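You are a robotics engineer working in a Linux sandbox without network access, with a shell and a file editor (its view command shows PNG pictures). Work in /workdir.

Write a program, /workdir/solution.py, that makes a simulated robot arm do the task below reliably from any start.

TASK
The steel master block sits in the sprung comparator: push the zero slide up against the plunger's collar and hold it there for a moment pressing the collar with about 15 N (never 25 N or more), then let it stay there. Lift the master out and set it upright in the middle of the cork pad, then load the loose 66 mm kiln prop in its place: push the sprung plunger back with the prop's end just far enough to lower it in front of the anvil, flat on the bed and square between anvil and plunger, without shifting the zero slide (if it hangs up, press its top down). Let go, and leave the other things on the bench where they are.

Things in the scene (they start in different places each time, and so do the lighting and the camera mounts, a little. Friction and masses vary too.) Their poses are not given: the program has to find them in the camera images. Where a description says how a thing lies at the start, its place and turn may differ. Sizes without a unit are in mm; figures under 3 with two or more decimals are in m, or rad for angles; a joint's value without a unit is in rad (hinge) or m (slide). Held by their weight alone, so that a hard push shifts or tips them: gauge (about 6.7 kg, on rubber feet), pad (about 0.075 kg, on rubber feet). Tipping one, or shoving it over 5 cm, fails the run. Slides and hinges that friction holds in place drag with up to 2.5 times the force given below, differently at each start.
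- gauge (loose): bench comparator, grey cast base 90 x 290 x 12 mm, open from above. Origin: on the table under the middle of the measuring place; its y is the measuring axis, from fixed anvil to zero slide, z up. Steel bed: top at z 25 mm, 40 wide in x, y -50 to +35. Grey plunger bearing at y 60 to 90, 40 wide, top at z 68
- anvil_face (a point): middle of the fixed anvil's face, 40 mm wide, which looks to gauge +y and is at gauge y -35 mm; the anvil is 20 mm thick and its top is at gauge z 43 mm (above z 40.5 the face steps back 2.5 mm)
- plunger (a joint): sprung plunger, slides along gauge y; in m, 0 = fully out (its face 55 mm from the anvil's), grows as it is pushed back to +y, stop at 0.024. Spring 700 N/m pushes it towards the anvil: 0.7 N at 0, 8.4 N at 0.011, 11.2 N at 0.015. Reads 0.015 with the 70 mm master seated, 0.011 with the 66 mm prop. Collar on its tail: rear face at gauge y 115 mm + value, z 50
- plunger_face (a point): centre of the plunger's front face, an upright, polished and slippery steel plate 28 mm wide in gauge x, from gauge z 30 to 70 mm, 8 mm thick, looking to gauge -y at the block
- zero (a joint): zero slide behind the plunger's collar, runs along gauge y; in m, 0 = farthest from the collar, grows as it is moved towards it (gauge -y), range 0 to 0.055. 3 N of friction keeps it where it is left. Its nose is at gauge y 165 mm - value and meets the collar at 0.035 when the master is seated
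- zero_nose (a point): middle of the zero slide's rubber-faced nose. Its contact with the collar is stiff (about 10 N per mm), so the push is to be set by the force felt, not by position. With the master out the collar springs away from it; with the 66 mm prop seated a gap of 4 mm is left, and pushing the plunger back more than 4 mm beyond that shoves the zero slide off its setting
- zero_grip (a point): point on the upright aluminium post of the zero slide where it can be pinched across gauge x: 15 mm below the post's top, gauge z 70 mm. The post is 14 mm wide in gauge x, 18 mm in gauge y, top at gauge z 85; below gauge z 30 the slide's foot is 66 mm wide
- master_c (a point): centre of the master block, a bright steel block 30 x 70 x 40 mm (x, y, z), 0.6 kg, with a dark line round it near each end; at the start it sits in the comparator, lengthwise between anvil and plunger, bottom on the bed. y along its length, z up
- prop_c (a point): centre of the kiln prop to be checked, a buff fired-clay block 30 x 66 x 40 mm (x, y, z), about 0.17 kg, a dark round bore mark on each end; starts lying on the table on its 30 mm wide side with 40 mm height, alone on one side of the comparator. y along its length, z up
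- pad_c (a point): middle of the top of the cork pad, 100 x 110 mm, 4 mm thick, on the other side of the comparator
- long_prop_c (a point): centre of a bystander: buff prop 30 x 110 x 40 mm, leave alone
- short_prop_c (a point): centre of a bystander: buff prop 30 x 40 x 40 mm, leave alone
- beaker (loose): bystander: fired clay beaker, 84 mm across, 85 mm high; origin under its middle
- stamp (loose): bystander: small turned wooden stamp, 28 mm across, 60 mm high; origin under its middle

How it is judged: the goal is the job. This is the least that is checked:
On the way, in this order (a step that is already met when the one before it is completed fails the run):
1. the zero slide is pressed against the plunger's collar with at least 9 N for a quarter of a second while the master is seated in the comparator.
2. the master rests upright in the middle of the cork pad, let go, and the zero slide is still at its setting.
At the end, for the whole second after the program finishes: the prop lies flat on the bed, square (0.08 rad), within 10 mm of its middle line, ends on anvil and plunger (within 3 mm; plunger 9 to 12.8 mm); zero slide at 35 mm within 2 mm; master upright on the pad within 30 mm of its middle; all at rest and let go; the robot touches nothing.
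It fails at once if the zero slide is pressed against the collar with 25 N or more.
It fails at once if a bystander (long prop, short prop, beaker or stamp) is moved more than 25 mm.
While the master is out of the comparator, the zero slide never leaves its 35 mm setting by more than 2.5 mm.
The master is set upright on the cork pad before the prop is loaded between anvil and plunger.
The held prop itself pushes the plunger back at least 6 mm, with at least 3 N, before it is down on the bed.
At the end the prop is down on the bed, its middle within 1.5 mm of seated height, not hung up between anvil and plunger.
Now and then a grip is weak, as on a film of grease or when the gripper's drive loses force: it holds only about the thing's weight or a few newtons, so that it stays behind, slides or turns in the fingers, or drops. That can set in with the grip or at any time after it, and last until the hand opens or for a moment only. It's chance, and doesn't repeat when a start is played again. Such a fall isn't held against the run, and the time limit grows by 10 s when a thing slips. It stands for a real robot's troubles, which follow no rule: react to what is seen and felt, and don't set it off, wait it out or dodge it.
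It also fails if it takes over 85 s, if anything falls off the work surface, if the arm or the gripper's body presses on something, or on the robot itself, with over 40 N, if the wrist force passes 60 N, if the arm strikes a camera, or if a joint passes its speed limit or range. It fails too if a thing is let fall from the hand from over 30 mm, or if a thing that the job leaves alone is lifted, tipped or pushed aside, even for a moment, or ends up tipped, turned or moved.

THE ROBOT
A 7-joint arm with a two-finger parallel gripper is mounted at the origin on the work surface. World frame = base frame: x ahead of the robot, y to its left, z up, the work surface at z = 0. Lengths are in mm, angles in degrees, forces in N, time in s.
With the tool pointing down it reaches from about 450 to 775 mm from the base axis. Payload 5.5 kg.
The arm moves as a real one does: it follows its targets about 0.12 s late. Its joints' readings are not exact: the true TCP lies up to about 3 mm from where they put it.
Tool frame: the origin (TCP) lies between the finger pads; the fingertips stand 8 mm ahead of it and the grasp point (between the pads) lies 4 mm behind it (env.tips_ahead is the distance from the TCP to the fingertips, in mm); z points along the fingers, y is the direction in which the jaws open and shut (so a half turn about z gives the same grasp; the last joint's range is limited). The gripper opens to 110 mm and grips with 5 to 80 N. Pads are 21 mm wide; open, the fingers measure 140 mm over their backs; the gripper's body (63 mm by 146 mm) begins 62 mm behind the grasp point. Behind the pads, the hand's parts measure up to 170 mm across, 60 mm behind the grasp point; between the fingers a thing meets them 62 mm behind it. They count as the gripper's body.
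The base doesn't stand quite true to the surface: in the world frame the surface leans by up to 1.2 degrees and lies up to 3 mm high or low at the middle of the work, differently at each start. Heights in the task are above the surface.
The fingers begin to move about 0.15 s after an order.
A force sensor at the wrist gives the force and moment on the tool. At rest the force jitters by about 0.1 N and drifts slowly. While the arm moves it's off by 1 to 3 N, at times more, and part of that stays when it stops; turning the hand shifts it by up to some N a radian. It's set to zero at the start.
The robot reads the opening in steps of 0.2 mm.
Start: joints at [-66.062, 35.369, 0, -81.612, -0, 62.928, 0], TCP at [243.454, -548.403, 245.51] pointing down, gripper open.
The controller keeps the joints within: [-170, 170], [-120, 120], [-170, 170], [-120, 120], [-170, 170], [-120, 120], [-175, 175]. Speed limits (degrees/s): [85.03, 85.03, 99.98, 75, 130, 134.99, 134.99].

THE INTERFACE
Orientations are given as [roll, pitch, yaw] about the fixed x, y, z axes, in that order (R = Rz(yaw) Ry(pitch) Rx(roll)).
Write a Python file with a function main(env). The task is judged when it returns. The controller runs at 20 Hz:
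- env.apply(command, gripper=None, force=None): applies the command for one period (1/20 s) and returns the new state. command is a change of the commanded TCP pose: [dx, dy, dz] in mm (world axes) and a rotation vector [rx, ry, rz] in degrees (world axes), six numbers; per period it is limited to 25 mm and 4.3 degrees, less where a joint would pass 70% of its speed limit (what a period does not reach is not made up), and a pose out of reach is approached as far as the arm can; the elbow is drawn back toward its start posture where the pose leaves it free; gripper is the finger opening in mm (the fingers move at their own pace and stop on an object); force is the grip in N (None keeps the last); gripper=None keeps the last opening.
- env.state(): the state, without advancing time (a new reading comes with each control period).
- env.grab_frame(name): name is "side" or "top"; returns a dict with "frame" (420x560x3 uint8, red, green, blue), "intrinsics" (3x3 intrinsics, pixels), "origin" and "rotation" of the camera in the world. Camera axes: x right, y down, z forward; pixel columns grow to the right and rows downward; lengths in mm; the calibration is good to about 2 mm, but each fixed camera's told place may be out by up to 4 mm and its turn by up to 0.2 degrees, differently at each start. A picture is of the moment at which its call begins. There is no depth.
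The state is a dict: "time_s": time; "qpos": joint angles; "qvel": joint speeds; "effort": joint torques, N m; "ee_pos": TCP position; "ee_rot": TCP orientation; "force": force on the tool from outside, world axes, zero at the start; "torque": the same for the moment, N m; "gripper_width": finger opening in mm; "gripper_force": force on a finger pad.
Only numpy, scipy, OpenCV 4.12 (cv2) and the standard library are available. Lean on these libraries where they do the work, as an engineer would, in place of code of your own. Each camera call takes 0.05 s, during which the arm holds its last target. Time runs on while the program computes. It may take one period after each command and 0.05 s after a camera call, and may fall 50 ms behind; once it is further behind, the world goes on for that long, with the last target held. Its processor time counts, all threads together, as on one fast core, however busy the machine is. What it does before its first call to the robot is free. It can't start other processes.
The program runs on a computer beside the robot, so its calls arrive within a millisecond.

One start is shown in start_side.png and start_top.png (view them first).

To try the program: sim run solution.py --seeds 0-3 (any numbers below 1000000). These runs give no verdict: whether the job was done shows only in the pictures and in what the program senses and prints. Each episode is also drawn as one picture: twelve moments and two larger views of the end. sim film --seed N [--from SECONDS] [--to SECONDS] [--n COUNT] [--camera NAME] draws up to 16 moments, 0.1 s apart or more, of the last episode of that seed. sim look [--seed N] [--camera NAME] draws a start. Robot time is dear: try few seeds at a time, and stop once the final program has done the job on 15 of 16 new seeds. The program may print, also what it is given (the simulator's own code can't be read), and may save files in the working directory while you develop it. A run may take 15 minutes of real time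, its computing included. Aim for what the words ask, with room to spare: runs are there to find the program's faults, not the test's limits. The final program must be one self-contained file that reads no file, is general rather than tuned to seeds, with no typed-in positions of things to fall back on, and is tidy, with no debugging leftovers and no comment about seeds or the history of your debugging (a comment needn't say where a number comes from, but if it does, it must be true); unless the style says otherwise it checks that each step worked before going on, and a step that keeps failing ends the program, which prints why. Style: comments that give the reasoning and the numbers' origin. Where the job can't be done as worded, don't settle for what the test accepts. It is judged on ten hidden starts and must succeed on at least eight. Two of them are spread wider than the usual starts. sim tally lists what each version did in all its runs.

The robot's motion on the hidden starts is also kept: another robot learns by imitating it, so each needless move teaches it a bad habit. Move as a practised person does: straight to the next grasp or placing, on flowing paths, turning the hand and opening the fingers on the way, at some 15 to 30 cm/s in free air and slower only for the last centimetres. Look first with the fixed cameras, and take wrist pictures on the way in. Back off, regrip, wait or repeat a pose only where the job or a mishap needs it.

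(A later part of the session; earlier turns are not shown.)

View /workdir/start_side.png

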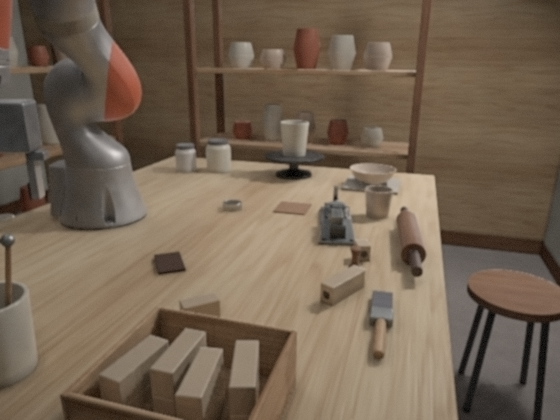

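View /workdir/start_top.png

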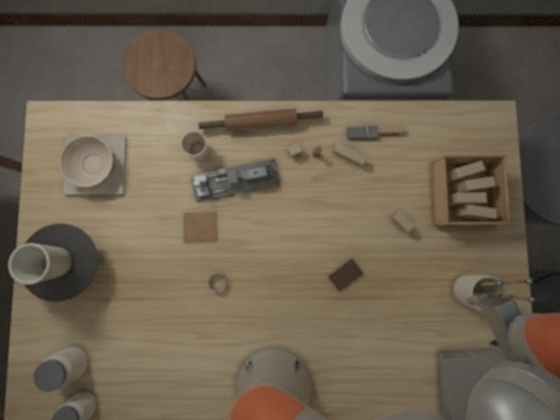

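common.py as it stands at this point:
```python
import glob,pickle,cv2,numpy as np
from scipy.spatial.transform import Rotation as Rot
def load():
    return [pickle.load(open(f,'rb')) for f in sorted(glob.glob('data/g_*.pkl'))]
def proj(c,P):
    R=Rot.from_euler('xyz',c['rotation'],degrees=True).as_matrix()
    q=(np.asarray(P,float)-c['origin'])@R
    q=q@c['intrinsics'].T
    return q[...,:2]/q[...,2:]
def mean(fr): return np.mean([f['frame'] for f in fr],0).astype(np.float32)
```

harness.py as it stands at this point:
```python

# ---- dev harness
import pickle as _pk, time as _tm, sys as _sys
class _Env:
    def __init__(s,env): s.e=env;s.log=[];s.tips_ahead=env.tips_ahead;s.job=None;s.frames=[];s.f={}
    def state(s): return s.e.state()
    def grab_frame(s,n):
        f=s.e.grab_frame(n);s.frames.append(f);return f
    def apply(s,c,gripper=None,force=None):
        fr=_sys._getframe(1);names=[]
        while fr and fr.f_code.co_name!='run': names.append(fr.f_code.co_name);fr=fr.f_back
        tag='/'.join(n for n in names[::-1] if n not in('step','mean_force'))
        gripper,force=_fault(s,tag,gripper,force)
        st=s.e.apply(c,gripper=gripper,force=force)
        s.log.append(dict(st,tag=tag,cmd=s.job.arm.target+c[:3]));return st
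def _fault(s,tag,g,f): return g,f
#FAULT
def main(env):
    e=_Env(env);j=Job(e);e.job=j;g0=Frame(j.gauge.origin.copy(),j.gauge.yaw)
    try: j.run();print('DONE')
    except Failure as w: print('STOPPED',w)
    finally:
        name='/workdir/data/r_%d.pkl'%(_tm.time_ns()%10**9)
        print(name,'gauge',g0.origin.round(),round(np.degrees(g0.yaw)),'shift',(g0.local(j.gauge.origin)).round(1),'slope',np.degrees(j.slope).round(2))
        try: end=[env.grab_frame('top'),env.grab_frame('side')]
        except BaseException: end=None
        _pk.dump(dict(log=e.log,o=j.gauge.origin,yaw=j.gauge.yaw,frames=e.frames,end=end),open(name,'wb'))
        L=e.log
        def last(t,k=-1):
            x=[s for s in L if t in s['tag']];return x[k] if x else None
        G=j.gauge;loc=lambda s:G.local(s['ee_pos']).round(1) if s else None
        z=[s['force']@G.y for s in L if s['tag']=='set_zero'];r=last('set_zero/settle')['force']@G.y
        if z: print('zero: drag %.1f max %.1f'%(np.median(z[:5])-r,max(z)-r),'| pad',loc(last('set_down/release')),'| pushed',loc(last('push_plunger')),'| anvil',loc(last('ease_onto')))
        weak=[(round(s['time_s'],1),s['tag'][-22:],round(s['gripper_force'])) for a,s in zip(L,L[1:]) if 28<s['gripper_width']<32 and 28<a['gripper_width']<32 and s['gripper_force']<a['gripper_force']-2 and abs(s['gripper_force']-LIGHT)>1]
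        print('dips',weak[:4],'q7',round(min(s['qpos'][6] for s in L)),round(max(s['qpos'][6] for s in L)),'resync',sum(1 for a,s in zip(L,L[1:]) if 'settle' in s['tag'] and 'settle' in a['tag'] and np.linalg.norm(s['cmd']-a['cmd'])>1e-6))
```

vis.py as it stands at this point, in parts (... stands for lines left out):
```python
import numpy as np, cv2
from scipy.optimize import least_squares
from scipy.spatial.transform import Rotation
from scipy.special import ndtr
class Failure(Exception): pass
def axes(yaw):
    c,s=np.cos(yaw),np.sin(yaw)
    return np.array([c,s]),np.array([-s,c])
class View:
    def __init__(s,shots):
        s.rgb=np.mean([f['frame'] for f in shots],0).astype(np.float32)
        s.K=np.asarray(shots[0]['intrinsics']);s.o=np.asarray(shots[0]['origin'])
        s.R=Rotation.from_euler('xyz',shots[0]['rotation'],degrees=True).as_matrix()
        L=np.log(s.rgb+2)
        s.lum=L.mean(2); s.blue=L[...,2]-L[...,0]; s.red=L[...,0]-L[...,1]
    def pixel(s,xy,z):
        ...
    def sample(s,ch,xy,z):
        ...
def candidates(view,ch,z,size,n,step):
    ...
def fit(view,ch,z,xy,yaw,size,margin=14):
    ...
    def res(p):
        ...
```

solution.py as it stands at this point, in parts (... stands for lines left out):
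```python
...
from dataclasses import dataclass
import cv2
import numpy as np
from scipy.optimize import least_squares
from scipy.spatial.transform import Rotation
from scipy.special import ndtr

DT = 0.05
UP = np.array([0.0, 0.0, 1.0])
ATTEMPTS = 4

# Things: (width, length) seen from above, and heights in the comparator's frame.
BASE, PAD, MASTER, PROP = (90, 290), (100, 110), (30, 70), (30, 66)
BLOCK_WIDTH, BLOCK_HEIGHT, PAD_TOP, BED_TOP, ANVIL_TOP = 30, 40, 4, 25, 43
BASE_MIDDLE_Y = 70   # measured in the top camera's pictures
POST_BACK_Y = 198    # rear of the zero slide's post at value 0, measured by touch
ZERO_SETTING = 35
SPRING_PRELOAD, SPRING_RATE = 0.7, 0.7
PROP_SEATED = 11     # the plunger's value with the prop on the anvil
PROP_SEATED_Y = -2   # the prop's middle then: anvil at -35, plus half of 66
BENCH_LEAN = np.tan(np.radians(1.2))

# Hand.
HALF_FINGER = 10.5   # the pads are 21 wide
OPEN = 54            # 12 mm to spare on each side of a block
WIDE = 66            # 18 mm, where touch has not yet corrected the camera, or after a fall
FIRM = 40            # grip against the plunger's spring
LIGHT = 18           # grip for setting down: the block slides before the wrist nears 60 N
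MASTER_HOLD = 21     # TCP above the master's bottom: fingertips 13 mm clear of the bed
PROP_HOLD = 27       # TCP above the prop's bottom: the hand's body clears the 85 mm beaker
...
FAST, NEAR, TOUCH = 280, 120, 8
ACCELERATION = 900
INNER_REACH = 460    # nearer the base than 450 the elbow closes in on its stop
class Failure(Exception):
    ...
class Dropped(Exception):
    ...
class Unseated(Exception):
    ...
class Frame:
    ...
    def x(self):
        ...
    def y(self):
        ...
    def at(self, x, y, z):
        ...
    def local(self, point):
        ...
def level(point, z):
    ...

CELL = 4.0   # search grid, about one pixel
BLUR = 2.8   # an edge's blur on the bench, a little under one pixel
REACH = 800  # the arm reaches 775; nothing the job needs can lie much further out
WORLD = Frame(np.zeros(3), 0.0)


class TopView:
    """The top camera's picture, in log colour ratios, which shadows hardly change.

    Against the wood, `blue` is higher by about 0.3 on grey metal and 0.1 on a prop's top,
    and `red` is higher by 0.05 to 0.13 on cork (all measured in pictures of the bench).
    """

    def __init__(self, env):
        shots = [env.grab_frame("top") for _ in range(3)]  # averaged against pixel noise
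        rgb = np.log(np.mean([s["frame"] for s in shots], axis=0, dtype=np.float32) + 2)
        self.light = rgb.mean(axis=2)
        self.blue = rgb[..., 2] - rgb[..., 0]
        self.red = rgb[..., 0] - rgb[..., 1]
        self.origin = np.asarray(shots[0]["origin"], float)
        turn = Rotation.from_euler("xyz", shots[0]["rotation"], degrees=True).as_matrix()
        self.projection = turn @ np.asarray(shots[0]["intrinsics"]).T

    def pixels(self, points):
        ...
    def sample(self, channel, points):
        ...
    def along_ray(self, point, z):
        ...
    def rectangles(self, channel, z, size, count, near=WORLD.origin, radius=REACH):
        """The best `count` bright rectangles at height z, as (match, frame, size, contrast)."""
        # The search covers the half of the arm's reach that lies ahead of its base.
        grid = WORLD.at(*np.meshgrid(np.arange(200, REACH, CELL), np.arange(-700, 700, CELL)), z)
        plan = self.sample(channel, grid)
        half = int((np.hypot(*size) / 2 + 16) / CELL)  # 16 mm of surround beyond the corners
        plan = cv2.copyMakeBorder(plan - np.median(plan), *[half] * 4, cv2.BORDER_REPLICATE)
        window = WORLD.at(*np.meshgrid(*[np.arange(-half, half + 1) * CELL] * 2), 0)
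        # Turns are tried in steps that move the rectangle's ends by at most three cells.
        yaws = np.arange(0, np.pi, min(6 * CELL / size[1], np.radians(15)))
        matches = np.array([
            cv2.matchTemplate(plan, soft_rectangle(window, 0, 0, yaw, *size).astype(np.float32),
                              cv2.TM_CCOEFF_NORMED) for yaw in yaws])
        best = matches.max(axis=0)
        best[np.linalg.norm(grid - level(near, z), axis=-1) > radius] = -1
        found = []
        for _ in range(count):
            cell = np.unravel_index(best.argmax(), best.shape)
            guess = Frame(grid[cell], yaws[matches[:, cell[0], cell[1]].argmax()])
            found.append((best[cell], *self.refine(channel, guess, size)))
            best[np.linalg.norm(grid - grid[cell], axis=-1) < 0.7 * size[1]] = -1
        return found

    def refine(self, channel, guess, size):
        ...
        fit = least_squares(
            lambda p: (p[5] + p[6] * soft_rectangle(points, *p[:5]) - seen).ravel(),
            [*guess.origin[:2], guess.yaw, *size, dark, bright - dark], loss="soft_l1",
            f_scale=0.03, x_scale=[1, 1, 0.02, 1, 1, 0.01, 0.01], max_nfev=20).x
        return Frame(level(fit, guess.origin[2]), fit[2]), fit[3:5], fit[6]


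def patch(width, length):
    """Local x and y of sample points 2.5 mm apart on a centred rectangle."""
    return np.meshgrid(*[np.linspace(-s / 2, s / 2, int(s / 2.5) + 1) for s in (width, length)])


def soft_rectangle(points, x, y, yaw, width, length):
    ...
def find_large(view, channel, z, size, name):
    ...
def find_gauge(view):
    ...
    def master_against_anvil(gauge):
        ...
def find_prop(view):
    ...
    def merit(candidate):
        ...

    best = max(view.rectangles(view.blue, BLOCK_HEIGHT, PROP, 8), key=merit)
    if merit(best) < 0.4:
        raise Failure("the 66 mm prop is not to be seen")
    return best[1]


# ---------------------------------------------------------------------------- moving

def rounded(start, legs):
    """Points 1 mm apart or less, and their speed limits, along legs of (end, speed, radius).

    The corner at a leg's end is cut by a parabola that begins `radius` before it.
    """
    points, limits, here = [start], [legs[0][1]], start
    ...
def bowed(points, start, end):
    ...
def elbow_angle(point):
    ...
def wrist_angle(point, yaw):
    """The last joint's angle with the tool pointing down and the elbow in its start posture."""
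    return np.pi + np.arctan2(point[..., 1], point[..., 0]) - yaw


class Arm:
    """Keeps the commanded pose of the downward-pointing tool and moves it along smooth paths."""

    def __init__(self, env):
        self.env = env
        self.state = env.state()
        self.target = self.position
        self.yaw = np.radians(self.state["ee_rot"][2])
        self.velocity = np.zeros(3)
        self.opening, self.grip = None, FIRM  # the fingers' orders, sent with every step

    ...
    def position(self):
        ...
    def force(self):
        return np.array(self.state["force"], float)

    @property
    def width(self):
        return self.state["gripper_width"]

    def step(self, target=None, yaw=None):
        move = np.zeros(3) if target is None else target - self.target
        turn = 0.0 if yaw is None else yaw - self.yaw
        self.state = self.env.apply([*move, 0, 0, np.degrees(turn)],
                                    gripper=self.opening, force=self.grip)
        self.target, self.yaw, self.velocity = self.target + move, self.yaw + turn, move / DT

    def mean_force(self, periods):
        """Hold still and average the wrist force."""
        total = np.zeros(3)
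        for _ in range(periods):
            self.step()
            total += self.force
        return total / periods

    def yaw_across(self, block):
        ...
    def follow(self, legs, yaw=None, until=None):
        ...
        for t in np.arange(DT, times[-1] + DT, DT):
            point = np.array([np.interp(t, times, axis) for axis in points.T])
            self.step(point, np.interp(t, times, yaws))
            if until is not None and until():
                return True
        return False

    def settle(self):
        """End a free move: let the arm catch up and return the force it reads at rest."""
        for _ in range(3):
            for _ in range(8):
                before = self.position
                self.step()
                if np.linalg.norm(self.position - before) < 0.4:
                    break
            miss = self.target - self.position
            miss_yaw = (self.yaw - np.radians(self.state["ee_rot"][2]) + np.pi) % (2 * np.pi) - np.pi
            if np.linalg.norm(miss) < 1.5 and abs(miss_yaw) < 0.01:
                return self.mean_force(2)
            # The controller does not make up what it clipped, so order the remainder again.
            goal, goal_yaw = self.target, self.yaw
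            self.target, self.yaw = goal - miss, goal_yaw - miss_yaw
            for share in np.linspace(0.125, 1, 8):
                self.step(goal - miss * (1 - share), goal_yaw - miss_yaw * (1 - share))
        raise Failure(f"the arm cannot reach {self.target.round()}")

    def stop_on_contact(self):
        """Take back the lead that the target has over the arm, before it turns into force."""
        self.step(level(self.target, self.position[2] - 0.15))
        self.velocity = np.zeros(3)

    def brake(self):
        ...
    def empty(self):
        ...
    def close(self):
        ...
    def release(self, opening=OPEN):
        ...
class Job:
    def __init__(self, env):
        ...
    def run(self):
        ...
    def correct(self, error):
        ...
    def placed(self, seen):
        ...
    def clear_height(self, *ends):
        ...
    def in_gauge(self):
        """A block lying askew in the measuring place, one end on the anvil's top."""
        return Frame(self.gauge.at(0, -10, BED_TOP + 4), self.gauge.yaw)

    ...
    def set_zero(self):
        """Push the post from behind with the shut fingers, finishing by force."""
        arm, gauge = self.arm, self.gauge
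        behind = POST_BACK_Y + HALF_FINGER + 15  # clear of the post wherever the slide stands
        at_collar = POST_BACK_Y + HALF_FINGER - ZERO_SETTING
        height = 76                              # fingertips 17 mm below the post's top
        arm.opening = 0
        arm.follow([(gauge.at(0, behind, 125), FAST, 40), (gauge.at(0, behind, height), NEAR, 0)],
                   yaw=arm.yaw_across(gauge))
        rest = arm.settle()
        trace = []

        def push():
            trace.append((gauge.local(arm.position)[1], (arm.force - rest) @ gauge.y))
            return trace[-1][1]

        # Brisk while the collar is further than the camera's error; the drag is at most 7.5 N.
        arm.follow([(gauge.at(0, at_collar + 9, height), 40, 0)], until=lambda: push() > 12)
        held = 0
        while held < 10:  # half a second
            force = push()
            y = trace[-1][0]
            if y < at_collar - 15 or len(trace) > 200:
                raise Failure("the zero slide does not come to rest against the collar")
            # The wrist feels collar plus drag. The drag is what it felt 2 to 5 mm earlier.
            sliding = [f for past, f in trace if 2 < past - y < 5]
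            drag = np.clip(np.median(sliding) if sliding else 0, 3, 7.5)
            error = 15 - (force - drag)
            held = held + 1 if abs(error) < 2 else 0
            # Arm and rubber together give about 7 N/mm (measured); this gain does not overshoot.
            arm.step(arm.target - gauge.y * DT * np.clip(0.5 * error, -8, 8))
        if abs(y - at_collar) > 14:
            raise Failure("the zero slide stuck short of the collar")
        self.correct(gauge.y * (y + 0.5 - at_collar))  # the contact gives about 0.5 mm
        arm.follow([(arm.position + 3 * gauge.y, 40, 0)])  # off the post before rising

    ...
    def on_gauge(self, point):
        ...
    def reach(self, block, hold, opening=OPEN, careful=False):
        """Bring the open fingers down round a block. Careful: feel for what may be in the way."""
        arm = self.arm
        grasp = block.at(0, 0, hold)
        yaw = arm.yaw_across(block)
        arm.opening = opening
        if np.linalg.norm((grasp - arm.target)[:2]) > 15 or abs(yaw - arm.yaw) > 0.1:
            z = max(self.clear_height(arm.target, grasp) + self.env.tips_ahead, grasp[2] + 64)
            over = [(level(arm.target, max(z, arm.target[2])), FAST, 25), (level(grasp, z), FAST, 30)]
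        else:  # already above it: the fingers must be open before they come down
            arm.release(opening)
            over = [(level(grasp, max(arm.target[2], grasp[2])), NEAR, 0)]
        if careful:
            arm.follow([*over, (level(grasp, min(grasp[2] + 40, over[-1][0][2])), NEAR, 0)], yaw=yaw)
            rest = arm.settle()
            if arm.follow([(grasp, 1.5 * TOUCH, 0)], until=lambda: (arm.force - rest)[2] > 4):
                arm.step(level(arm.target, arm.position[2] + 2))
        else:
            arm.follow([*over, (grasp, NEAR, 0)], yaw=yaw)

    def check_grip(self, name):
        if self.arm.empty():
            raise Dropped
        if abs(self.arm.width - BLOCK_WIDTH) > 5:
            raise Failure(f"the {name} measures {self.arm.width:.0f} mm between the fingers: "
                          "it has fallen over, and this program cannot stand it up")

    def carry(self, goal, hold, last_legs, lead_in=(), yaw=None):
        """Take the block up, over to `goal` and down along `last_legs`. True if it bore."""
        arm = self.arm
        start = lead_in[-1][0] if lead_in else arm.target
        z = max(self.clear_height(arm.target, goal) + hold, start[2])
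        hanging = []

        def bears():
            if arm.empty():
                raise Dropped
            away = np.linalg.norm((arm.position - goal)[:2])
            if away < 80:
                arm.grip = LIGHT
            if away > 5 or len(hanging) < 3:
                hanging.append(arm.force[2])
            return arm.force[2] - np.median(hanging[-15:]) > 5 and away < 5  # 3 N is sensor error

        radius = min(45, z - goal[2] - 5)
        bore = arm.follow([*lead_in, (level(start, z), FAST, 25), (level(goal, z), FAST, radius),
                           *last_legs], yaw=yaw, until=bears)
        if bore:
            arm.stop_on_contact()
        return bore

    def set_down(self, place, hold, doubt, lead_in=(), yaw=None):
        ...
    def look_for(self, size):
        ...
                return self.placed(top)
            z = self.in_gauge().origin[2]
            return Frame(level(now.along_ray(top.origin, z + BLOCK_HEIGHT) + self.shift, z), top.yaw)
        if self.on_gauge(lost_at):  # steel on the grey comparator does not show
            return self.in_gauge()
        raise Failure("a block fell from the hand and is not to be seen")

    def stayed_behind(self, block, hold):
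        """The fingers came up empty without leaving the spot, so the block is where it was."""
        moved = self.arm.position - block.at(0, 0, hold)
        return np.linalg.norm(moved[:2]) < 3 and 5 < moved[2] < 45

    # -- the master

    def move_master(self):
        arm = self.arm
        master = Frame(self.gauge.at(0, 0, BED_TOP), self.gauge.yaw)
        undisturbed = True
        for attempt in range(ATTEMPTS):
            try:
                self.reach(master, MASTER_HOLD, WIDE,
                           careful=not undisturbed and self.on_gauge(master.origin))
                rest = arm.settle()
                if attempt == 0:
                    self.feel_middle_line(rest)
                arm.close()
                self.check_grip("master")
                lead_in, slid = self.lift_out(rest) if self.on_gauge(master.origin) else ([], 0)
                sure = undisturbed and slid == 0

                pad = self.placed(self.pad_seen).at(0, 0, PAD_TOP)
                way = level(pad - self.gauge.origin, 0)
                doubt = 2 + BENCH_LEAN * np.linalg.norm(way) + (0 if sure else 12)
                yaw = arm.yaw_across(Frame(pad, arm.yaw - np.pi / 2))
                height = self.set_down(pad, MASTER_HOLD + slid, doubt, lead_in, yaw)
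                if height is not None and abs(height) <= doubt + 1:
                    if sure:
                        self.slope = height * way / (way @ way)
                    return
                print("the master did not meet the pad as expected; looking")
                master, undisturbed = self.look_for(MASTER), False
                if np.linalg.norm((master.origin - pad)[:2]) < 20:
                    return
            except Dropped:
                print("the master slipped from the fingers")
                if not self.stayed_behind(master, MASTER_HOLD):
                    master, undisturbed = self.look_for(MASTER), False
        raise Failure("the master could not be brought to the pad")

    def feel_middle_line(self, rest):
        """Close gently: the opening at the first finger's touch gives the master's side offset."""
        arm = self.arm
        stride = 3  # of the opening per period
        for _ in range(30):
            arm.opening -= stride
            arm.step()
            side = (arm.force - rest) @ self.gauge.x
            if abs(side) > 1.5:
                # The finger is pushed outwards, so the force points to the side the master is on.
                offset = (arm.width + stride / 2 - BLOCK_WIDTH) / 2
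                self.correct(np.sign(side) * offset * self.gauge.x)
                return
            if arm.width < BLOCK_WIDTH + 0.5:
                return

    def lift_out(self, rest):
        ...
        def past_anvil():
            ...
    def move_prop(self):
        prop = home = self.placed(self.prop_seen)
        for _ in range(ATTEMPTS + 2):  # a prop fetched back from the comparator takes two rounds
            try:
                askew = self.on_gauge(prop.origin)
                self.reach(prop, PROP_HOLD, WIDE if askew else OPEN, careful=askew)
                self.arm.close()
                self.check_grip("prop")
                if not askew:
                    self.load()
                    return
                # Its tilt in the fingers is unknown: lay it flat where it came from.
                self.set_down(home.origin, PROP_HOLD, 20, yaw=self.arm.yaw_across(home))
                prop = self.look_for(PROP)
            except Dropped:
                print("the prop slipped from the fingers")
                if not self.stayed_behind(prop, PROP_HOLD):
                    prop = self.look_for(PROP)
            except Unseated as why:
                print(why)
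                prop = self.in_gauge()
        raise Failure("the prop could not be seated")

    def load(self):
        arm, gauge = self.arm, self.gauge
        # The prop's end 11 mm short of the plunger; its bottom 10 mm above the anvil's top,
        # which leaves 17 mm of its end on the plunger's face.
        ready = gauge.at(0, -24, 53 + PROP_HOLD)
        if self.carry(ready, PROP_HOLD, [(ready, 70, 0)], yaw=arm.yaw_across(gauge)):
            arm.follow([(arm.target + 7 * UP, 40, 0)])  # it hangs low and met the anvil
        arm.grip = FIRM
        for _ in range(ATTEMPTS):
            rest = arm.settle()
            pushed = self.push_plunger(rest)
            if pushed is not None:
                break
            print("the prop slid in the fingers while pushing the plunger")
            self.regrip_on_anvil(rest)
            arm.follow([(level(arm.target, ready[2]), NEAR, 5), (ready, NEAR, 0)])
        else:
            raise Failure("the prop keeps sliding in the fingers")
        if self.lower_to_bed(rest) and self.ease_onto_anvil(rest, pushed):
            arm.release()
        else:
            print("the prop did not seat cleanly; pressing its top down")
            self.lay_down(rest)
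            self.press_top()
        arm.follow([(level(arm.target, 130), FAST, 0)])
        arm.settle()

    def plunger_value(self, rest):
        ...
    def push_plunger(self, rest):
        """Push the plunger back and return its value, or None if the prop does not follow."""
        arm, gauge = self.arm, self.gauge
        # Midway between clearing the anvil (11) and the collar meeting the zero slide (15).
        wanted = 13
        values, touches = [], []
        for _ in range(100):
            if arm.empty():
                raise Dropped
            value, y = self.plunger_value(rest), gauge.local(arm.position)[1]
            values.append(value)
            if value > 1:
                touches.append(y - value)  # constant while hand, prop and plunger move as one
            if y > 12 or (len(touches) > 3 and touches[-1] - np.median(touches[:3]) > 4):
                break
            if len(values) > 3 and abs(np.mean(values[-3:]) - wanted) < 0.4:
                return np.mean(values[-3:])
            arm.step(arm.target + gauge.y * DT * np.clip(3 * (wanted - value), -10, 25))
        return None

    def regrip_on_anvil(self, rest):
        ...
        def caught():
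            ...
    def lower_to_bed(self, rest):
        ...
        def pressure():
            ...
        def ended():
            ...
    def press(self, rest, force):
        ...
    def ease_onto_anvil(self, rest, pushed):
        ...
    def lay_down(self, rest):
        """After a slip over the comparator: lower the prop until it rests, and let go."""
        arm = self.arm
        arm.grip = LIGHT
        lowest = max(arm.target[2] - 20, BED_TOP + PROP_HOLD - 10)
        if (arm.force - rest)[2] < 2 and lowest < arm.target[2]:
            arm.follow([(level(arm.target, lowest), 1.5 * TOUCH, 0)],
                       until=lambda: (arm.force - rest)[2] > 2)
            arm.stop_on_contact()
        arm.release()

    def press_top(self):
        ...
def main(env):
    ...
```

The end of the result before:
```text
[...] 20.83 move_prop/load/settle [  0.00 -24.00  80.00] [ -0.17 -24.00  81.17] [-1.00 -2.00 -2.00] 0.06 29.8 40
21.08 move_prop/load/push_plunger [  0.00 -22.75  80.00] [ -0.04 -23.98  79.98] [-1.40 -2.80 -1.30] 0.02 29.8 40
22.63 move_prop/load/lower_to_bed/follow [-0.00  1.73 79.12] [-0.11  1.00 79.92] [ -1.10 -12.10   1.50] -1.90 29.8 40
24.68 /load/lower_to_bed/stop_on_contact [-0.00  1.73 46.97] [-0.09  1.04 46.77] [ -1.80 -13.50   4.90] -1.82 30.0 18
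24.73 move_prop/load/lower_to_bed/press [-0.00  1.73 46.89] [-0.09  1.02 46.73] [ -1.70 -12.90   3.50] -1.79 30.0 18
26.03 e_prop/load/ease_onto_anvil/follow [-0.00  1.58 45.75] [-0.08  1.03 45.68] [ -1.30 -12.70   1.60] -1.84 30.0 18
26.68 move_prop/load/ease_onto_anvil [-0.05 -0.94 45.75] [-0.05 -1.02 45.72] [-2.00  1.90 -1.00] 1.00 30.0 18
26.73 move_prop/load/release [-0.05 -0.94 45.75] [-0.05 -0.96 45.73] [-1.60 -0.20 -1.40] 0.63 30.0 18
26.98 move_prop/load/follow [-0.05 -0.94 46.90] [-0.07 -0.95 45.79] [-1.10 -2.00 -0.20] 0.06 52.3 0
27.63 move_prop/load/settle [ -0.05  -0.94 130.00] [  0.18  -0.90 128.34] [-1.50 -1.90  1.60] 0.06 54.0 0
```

```bash
cd /workdir; python3 - <<'E'
s=open('solution.py').read()
def rep(a,b):
    global s
    assert s.count(a)==1,a
    s=s.replace(a,b)
rep('''            # Arm and rubber together give about 7 N/mm (measured); this gain does not overshoot.
            arm.step(arm.target - gauge.y * DT * np.clip(0.5 * error, -8, 8))
''','''            # Arm and rubber together are about 8 N/mm (measured), so at 7 mm/s the arm's lag
            # brings on some 10 N by itself; the rest is crept up to.
            speed = 7 if error > 13 else 0.3 * error
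            arm.step(arm.target - gauge.y * DT * speed)
''')
rep('''        # Midway between clearing the anvil (11) and the collar meeting the zero slide (15).
        wanted = 13
''','''        # Midway between clearing the anvil (11) and the collar meeting the zero slide (15).
        wanted = 13 + SPRING_OVERREAD
''')
rep("return np.mean(values[-3:])\n","return np.mean(values[-3:]) - SPRING_OVERREAD\n")
rep("PROP_SEATED = 11 ","SPRING_OVERREAD = 0.4  # while pushing, the spring reads this much more than the travel measured\nPROP_SEATED = 11 ")
open('solution.py','w').write(s)
h=open('harness.py').read()
h=h.replace("        try: end=[","""        try:
            if INSPECT:
                a=j.arm;a.opening=54;a.follow([(level(a.target,170),FAST,20),(np.array([330,-480,200.]),FAST,0)],yaw=np.radians(110));a.settle()
            end=[""").replace("#FAULT","INSPECT=True\n#FAULT").replace("end=end)","end=end,g0=(g0.origin,g0.yaw),pad=j.pad_seen.origin)")
open('harness.py','w').write(h)
E
cat > mk.py <<'E'
import sys
# usage: mk.py out "tagregex:cond:kind" ...
F='''
import re
_FAULTS=%r
def _fault(s,tag,g,f):
    j=s.job;p=j.gauge.local(j.arm.position);x,y,z=p;d=np.hypot(x,y)
    for i,(pat,cond,kind) in enumerate(_FAULTS):
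        st=s.f.get(i)
        if st is None and re.search(pat,tag) and eval(cond):
            st=s.f[i]=0;print('  [inject',kind,'t=%%.1f'%%j.arm.state['time_s'],p.round(),']')
        if st is None or st<0: continue
        s.f[i]+=1
        if kind=='drop':
            if st<6: g=32
        elif g>35: s.f[i]=-1
        elif kind=='weak': f=5
        else: g=float(kind);f=5
    return g,f
'''%[tuple(a.split(':')) for a in sys.argv[2:]]
open(sys.argv[1],'w').write(open('solution.py').read()+open('harness.py').read().replace('#FAULT',F))
E
cat > insp.py <<'E'
import sys,pickle,numpy as np,cv2
from solution import *
class E:
    def __init__(s,f): s.f=f
    def grab_frame(s,n): return s.f
rows=[]
for f in sys.argv[1:]:
    d=pickle.load(open(f,'rb'))
    if not d['end']: continue
    v=TopView(E(d['end'][0]));g=Frame(*d['g0']);im=d['end'][0]['frame']
    Y,X=np.meshgrid(np.arange(-90,225,.4),np.arange(-50,50,.4))
    a=v.sample(im,g.at(X,Y,65)).copy()
    for y in(-35,31): a[:,int((y+90)/.4)][::6]=(255,0,0)
    for x in(-15,15): a[int((x+50)/.4),::6]=(255,0,0)
    q=g.local(v.along_ray(g.at(0,154,85),65));cv2.drawMarker(a,(int((q[1]+90)/.4),int((q[0]+50)/.4)),(255,0,0),0,12)
    Y,X=np.meshgrid(np.arange(-75,75,.6),np.arange(-75,75,.6))
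    b=v.sample(im,Frame(d['pad'],0).at(X,Y,0))
    c=d['end'][1];R=Rotation.from_euler('xyz',c['rotation'],degrees=True).as_matrix();out=[]
    for P in (g.at(0,20,45),d['pad']+[0,0,20]):
        q=c['intrinsics']@((P-c['origin'])@R);u=q[:2]/q[2]
        out.append(cv2.resize(cv2.getRectSubPix(c['frame'],(70,70),tuple(u)),(250,250),interpolation=cv2.INTER_CUBIC))
    rows.append(np.hstack([a,b,*out]))
cv2.imwrite('pics/insp.png',cv2.convertScaleAbs(np.vstack(rows)[...,::-1],alpha=1.25))
E
python3 mk.py f1.py 'move_master/set_down:d>130:drop' 'move_prop/load/carry:d<230:drop'
python3 mk.py f2.py 'move_master/set_down:1:drop' 'push_plunger:1:weak'
python3 mk.py f3.py 'lower_to_bed:z<62:weak' 
python3 mk.py f4.py 'move_prop/load/carry:d<30 and y<-15 and z<95:drop' 
(sim run f1.py --seeds 20-21; sim run f2.py --seeds 22; sim run f3.py --seeds 23; sim run f4.py --seeds 24) | grep -v -e drawn -e printed -e '^. run' | tee out.txt; python3 insp.py $(grep -o '/workdir/data/r_[0-9]*.pkl' out.txt)
```

View /workdir/pics/insp.png

```text
seed 20: ran (37.43 s, 0.43 s of it while the program computed)
  peaks (forces smoothed over 0.04 s; joint_speed as a share of its limit): {'wrist_N': 24.51, 'joint_speed': 0.48}
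      [inject drop t=10.8 [  13. -133.   98.] ]
    the master slipped from the fingers
      [inject drop t=27.1 [ -6. 218. 129.] ]
    the prop slipped from the fingers
    STOPPED the prop measures 40 mm between the fingers: it has fallen over, and this program cannot stand it up
    /workdir/data/r_451815105.pkl gauge [445. -70.   0.] 1 shift [1.6 7.  0. ] slope [0. 0. 0.]
    zero: drag 7.2 max 23.0 | pad [  35.4 -315.8   26.8] | pushed None | anvil None
    dips [(11.0, '/set_down/carry/follow', 0), (27.3, 'prop/load/carry/follow', 0)] q7 0 110 resync 0
seed 21: ran (23.07 s, 0.27 s of it while the program computed)
  peaks (forces smoothed over 0.04 s; joint_speed as a share of its limit): {'wrist_N': 21.04, 'joint_speed': 0.49}
      [inject drop t=12.7 [ -20. -132.   98.] ]
    the master slipped from the fingers
    STOPPED the master measures 40 mm between the fingers: it has fallen over, and this program cannot stand it up
    /workdir/data/r_504929227.pkl gauge [557.  50.   0.] 350 shift [-1.6 -2.4  0. ] slope [0. 0. 0.]
    zero: drag 5.9 max 21.0 | pad None | pushed None | anvil None
    dips [(12.9, '/set_down/carry/follow', 0)] q7 0 125 resync 0
seed 22: ran (47.55 s, 0.25 s of it while the program computed)
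  peaks (forces smoothed over 0.04 s; joint_speed as a share of its limit): {'wrist_N': 19.79, 'joint_speed': 0.51}
      [inject drop t=10.7 [-3. -0. 63.] ]
    the master slipped from the fingers
      [inject weak t=32.8 [ -0. -24.  80.] ]
    the prop slid in the fingers while pushing the plunger
    DONE
    /workdir/data/r_895449781.pkl gauge [662. -55.   0.] 4 shift [3.1 3.  0. ] slope [0. 0. 0.]
    zero: drag 4.3 max 19.6 | pad [-216.4 -266.5   31.2] | pushed [-0.2  0.7 79.9] | anvil [ 0.  -1.7 51.7]
    dips [(10.8, '/set_down/carry/follow', 0), (32.9, 'prop/load/push_plunger', 5)] q7 0 141 resync 0
seed 23: ran (36.31 s, 0.26 s of it while the program computed)
  peaks (forces smoothed over 0.04 s; joint_speed as a share of its limit): {'wrist_N': 22.28, 'joint_speed': 0.5}
      [inject weak t=24.4 [-0.  3. 62.] ]
    the prop did not seat cleanly; pressing its top down
    DONE
    /workdir/data/r_415074318.pkl gauge [564.  50.   0.] 350 shift [1.6 5.4 0. ] slope [ 0.28 -0.64 -0.  ]
    zero: drag 6.8 max 21.8 | pad [-195.8  291.2   20.7] | pushed [-0.1  2.7 79.9] | anvil None
    dips [(24.5, 'ad/lower_to_bed/follow', 5)] q7 0 142 resync 0
seed 24: ran (53.47 s, 0.22 s of it while the program computed)
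  peaks (forces smoothed over 0.04 s; joint_speed as a share of its limit): {'wrist_N': 31.67, 'joint_speed': 0.5}
      [inject drop t=21.5 [ -1. -26.  92.] ]
    the prop did not seat cleanly; pressing its top down
    the prop lies on the anvil
    DONE
    /workdir/data/r_507821451.pkl gauge [ 541. -118.    0.] 0 shift [ 4.6 -8.1  0. ] slope [0.2 1.1 0. ]
    zero: drag 4.1 max 19.7 | pad [ -98.1 -330.1   24.2] | pushed [-0.  -4.5 80. ] | anvil [ 0.  -5.9 59.6]
    dips [(21.7, 'move_prop/load/settle', 0)] q7 0 117 resync 0
```

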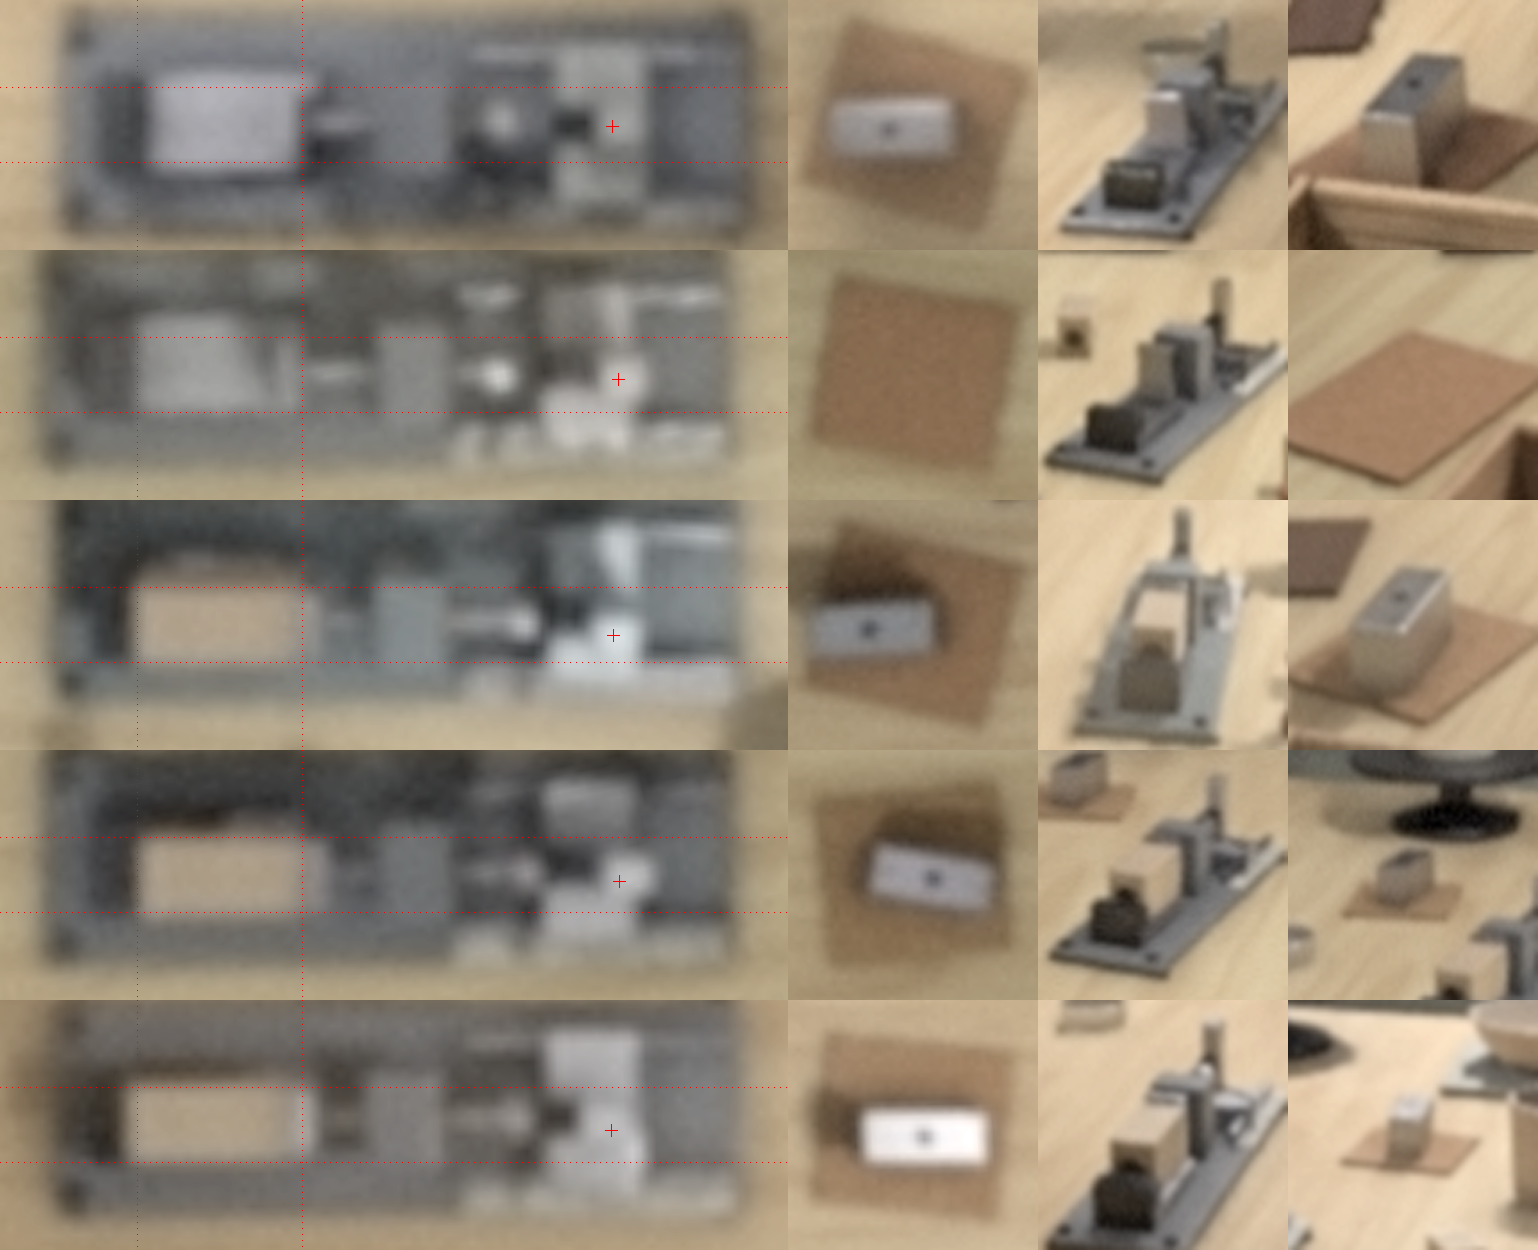

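```bash
cd /workdir; python3 - <<'E'
s=open('solution.py').read()
def rep(a,b,n=1):
    global s
    assert s.count(a)==n,(a,s.count(a))
    s=s.replace(a,b)
rep('''class TopView:
    """The top camera's picture, in log''','''class View:
    """A fixed camera's picture, in log''')
rep('''    def __init__(self, env):
        shots = [env.grab_frame("top")''','''    def __init__(self, env, camera="top"):
        shots = [env.grab_frame(camera)''')
s=s.replace("TopView(","View(")
rep('''        # The search covers the half of the arm's reach that lies ahead of its base.
        grid = WORLD.at(*np.meshgrid(np.arange(200, REACH, CELL), np.arange(-700, 700, CELL)), z)
''','''        grid = bench_grid(z)
''')
rep('''def patch(width, length):''','''def bench_grid(z):
    """Points at height z over the part of the arm's reach that lies ahead of its base."""
    return WORLD.at(*np.meshgrid(np.arange(200, REACH, CELL), np.arange(-700, 700, CELL)), z)


def patch(width, length):''')
rep('''# ---------------------------------------------------------------------------- moving
''','''def find_clear_spot(view):
    """The barest wood at a comfortable reach, as a frame whose y points away from the base."""
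    grid = bench_grid(20)
    wood = np.ones(grid.shape[:2], bool)
    for channel, spread in ((view.blue, 0.06), (view.red, 0.04)):  # above the grain's own
        plan = cv2.blur(view.sample(channel, grid), (3, 3))
        wood &= np.abs(plan - np.median(plan)) < spread
    room = cv2.distanceTransform(wood.astype(np.uint8), cv2.DIST_L2, 5) * CELL
    radius, bearing = np.hypot(grid[..., 0], grid[..., 1]), np.arctan2(grid[..., 1], grid[..., 0])
    room[(radius < 500) | (radius > 640) | (np.abs(bearing) > np.radians(45))] = 0
    cell = np.unravel_index(room.argmax(), room.shape)
    if room[cell] < 75:  # the fully open fingers reach 70 mm to each side
        raise Failure("there is no room on the bench to stand the fallen block up")
    return Frame(grid[cell], bearing[cell] - np.pi / 2)


def master_top_side(view, lying):
    """Which way the top of a master on its side faces: its top has a dark dot in the middle."""
    facing = np.sign((view.origin - lying.origin) @ lying.x)
    y, z = np.meshgrid(np.arange(-24, 25.0), np.arange(-5, 36.0))
    face = view.sample(view.light, lying.at(20 * facing, y, 0) + z[..., None] * UP)
    # A dot is darker than what lies 7 mm from it in every direction; an edge or a line is not.
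    around = [np.roll(face, step, (0, 1))
              for step in ((0, 7), (0, -7), (7, 0), (-7, 0), (5, 5), (5, -5), (-5, 5), (-5, -5))]
    depth = (np.min(around, axis=0) - face)[9:-9, 9:-9].max()
    return lying.x * (facing if depth > 0.15 else -facing)


# ---------------------------------------------------------------------------- moving
''')
rep('''        self.velocity = np.zeros(3)
        self.opening''','''        self.pitch = 0.0  # lean about the jaws' axis; only used to stand a fallen block up
        self.velocity = np.zeros(3)
        self.opening''')
a=s.index("    def step(self");b=s.index("    def mean_force")
s=s[:a]+'''    def step(self, target=None, yaw=None, pitch=None):
        """One control period; what is not given stays as it was."""
        move = np.zeros(3) if target is None else target - self.target
        before = Rotation.from_euler("yz", [self.pitch, self.yaw])
        self.yaw = self.yaw if yaw is None else yaw
        self.pitch = self.pitch if pitch is None else pitch
        turn = Rotation.from_euler("yz", [self.pitch, self.yaw]) * before.inv()
        self.state = self.env.apply([*move, *turn.as_rotvec(degrees=True)],
                                    gripper=self.opening, force=self.grip)
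        self.target, self.velocity = self.target + move, move / DT

'''+s[b:]
rep('''    def settle(self):''','''    def swing(self, target, yaw, pitch):
        """A short move that is mostly a turn, at 40 degrees/s on average."""
        start = np.array([*self.target, self.yaw, self.pitch])
        change = np.array([*target, yaw, pitch]) - start
        periods = int(max(np.linalg.norm(change[3:]) / np.radians(40), 0.5) / DT)
        for u in np.linspace(0, 1, periods + 1)[1:]:
            pose = start + change * u * u * (3 - 2 * u)
            self.step(pose[:3], *pose[3:])

    def feel_down(self, z, speed, force, rest):
        """Go down to z at most, and stop on meeting `force`. True if it was met."""
        met = self.follow([(level(self.target, z), speed, 0)],
                          until=lambda: (self.force - rest)[2] > force)
        self.stop_on_contact()
        return met

    def settle(self):''')
rep('''            for share in np.linspace(0.125, 1, 8):
                self.step(goal - miss * (1 - share), goal_yaw - miss_yaw * (1 - share))
''','''            self.swing(goal, goal_yaw, self.pitch)
''')
rep("            error = 15 - (force - drag)\n","""            # The cap keeps well under 25 N even if the drag were to vanish at rest.
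            error = min(15 + drag, 21.5) - force
""")
rep("speed = 7 if error > 13 else","speed = 7 if force < drag + 2 else")
rep("self.gauge.at(0, -10, BED_TOP + 4)","self.gauge.at(0, -20, BED_TOP + 4)")
rep('''            rest = arm.settle()
            if arm.follow([(grasp, 1.5 * TOUCH, 0)], until=lambda: (arm.force - rest)[2] > 4):
                arm.step(level(arm.target, arm.position[2] + 2))
''','''            if arm.feel_down(grasp[2], 1.5 * TOUCH, 4, arm.settle()):
                arm.step(arm.target + 2 * UP)
''')
a=s.index("    def check_grip");b=s.index("    def carry")
s=s[:a]+'''    def grasp(self):
        """Close on a block. True if it stands upright, False if it lies on its side."""
        self.arm.close()
        if min(abs(self.arm.width - size) for size in (BLOCK_WIDTH, BLOCK_HEIGHT)) > 4:
            self.arm.release(WIDE)
            raise Dropped
        return self.arm.width < BLOCK_WIDTH + 5

'''+s[b:]
rep('''    def stayed_behind(''','''    def stand_up(self, size, hold):
        """Right the block that is held lying on its side, and return where it then stands.

        It is laid on clear wood, gripped by its ends with the hand leaning 38 degrees, and put
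        down leaning 38 the other way. It is past its balance at 53 and drops the last 14 itself.
        """
        arm = self.arm
        print("the block has fallen over; standing it up")
        spot = self.placed(find_clear_spot(self.view))
        height = self.set_down(spot.origin, hold, 18, yaw=arm.yaw_across(spot))
        spot.origin[2] += np.clip(height or 0, -8, 8)
        arm.follow([(spot.at(0, 0, 75), NEAR, 0)])
        arm.settle()
        top = master_top_side(View(self.env, "side"), spot) if size == MASTER else spot.x

        yaw = arm.yaw_across(Frame(spot.origin, spot.yaw + np.pi / 2))
        lean = np.radians(38) * np.sign(top @ Frame(spot.origin, yaw).x)
        opening = size[1] + 36
        arm.opening = opening
        arm.swing(spot.at(0, 0, 55), yaw, lean)
        arm.follow([(spot.at(0, 0, 27), 70, 0)])
        if arm.feel_down(spot.origin[2] + 20, TOUCH, 4, arm.settle()):
            arm.step(arm.target + 2 * UP)
        arm.close()
        arm.follow([(spot.at(0, 0, 42), 70, 0)])  # its corners swing 28 mm from the grip
        arm.swing(arm.target, yaw, -lean)
        arm.grip = LIGHT
        arm.feel_down(spot.origin[2] + 18, TOUCH, 4, arm.settle())
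        arm.release(opening)
        arm.swing(spot.at(0, 0, 90), yaw, 0)
        return spot

    def stayed_behind(''')
a=s.index("    def move_master");b=s.index("    def feel_middle_line")
s=s[:a]+'''    def move_master(self):
        arm = self.arm
        master = seat = Frame(self.gauge.at(0, 0, BED_TOP), self.gauge.yaw)
        for attempt in range(ROUNDS):
            try:
                askew = master is not seat and self.on_gauge(master.origin)
                self.reach(master, MASTER_HOLD, WIDE, careful=askew)
                rest = arm.settle()
                if attempt == 0:
                    self.feel_middle_line(rest)
                if not self.grasp():
                    master = self.stand_up(MASTER, MASTER_HOLD)
                    continue
                lead_in, slid = self.lift_out(rest) if self.on_gauge(master.origin) else ([], 0)
                clean = master is seat and not slid

                pad = self.placed(self.pad_seen).at(0, 0, PAD_TOP)
                way = level(pad - self.gauge.origin, 0)
                doubt = 2 + BENCH_LEAN * np.linalg.norm(way) + (0 if clean else 12)
                yaw = arm.yaw_across(Frame(pad, arm.yaw - np.pi / 2))
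                height = self.set_down(pad, MASTER_HOLD + slid, doubt, lead_in, yaw)
                if height is not None and abs(height) <= doubt + 1 and not (askew or slid):
                    if clean:
                        self.slope = height * way / (way @ way)
                    return
                print("the master may have shifted in the fingers; checking where it stands")
                master = self.look_for(MASTER)
                if np.linalg.norm((master.origin - pad)[:2]) < 15:
                    return
            except Dropped:
                print("the master slipped from the fingers")
                if not self.stayed_behind(master, MASTER_HOLD):
                    master = self.look_for(MASTER)
        raise Failure("the master could not be brought to the pad")

'''+s[b:]
a=s.index("        for _ in range(ATTEMPTS + 2)");b=s.index("            except Dropped:\n                print(\"the prop")
s=s[:a]+'''        for _ in range(ROUNDS):
            try:
                askew = self.on_gauge(prop.origin)
                self.reach(prop, PROP_HOLD, OPEN if prop is home else WIDE, careful=askew)
                if not self.grasp():
                    prop = self.stand_up(PROP, PROP_HOLD)
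                elif askew:  # its tilt in the fingers is unknown: lay it flat where it came from
                    self.set_down(home.origin, PROP_HOLD, 18, yaw=self.arm.yaw_across(home))
                    prop = self.look_for(PROP)
                else:
                    self.load()
                    return
'''+s[b:]
rep("ATTEMPTS = 4\n","ROUNDS = 6  # grasps of one block before giving up; righting a fallen one uses up two\n")
rep("for _ in range(ATTEMPTS):","for _ in range(3):")
rep('''        arm.close()
        self.check_grip("prop")
''','''        self.grasp()
''')
rep('''            arm.follow([(level(arm.target, lowest), 1.5 * TOUCH, 0)],
                       until=lambda: (arm.force - rest)[2] > 2)
            arm.stop_on_contact()
''','''            arm.feel_down(lowest, 1.5 * TOUCH, 2, rest)
''')
rep('''        rest = arm.settle()
        bore = arm.follow([(level(above, seated - 10), TOUCH, 0)],
                          until=lambda: (arm.force - rest)[2] > 14)
        height = arm.position[2] - seated
        arm.stop_on_contact()
''','''        bore = arm.feel_down(seated - 10, TOUCH, 14, arm.settle())
        height = arm.position[2] - seated
''')
rep('''        z = max(self.clear_height(arm.target, goal) + hold, start[2])
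''','''        z = max(self.clear_height(arm.target, goal) + hold, start[2], last_legs[0][0][2] + 5)
''')
open('solution.py','w').write(s)
E
sed -i 's/TopView/View/g' insp.py t3.py
cat > t5.py <<'E'
from common import *
from solution import *
class E:
    def __init__(s,d): s.f=list(d['top'])
    def grab_frame(s,n): return s.f.pop()
T=[]
for k,d in enumerate(load()):
    v=View(E(d));im=d['top'][0]['frame'].copy()
    try:
        f=find_clear_spot(v);print(k,f.origin.round(),end=';')
        cv2.polylines(im,[v.pixels(f.at([-130,130,130,-130],[-80,-80,80,80],0)).astype(np.int32)],True,(255,0,0))
    except Failure as e: print(k,e)
    T.append(im[100:340,60:500])
cv2.imwrite('pics/spot.png',np.vstack([np.hstack(T[i*4:i*4+4]) for i in range(5)])[...,::-1])
E
python3 t5.py
```

View /workdir/pics/spot.png

```text
0 [ 524. -228.   20.];1 [508. 388.  20.];2 [500. 164.  20.];3 [464. 384.  20.];4 [ 576. -108.   20.];5 [568. 292.  20.];6 [ 524. -140.   20.];7 [ 616. -172.   20.];8 [628. 108.  20.];9 [ 620. -124.   20.];10 [396. 396.  20.];11 [ 528. -260.   20.];12 [404. 328.  20.];13 [592. 240.  20.];14 [ 584. -140.   20.];15 [ 552. -216.   20.];16 [ 576. -164.   20.];17 [512. 384.  20.];18 [ 600. -168.   20.];19 [556. 268.  20.];
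```

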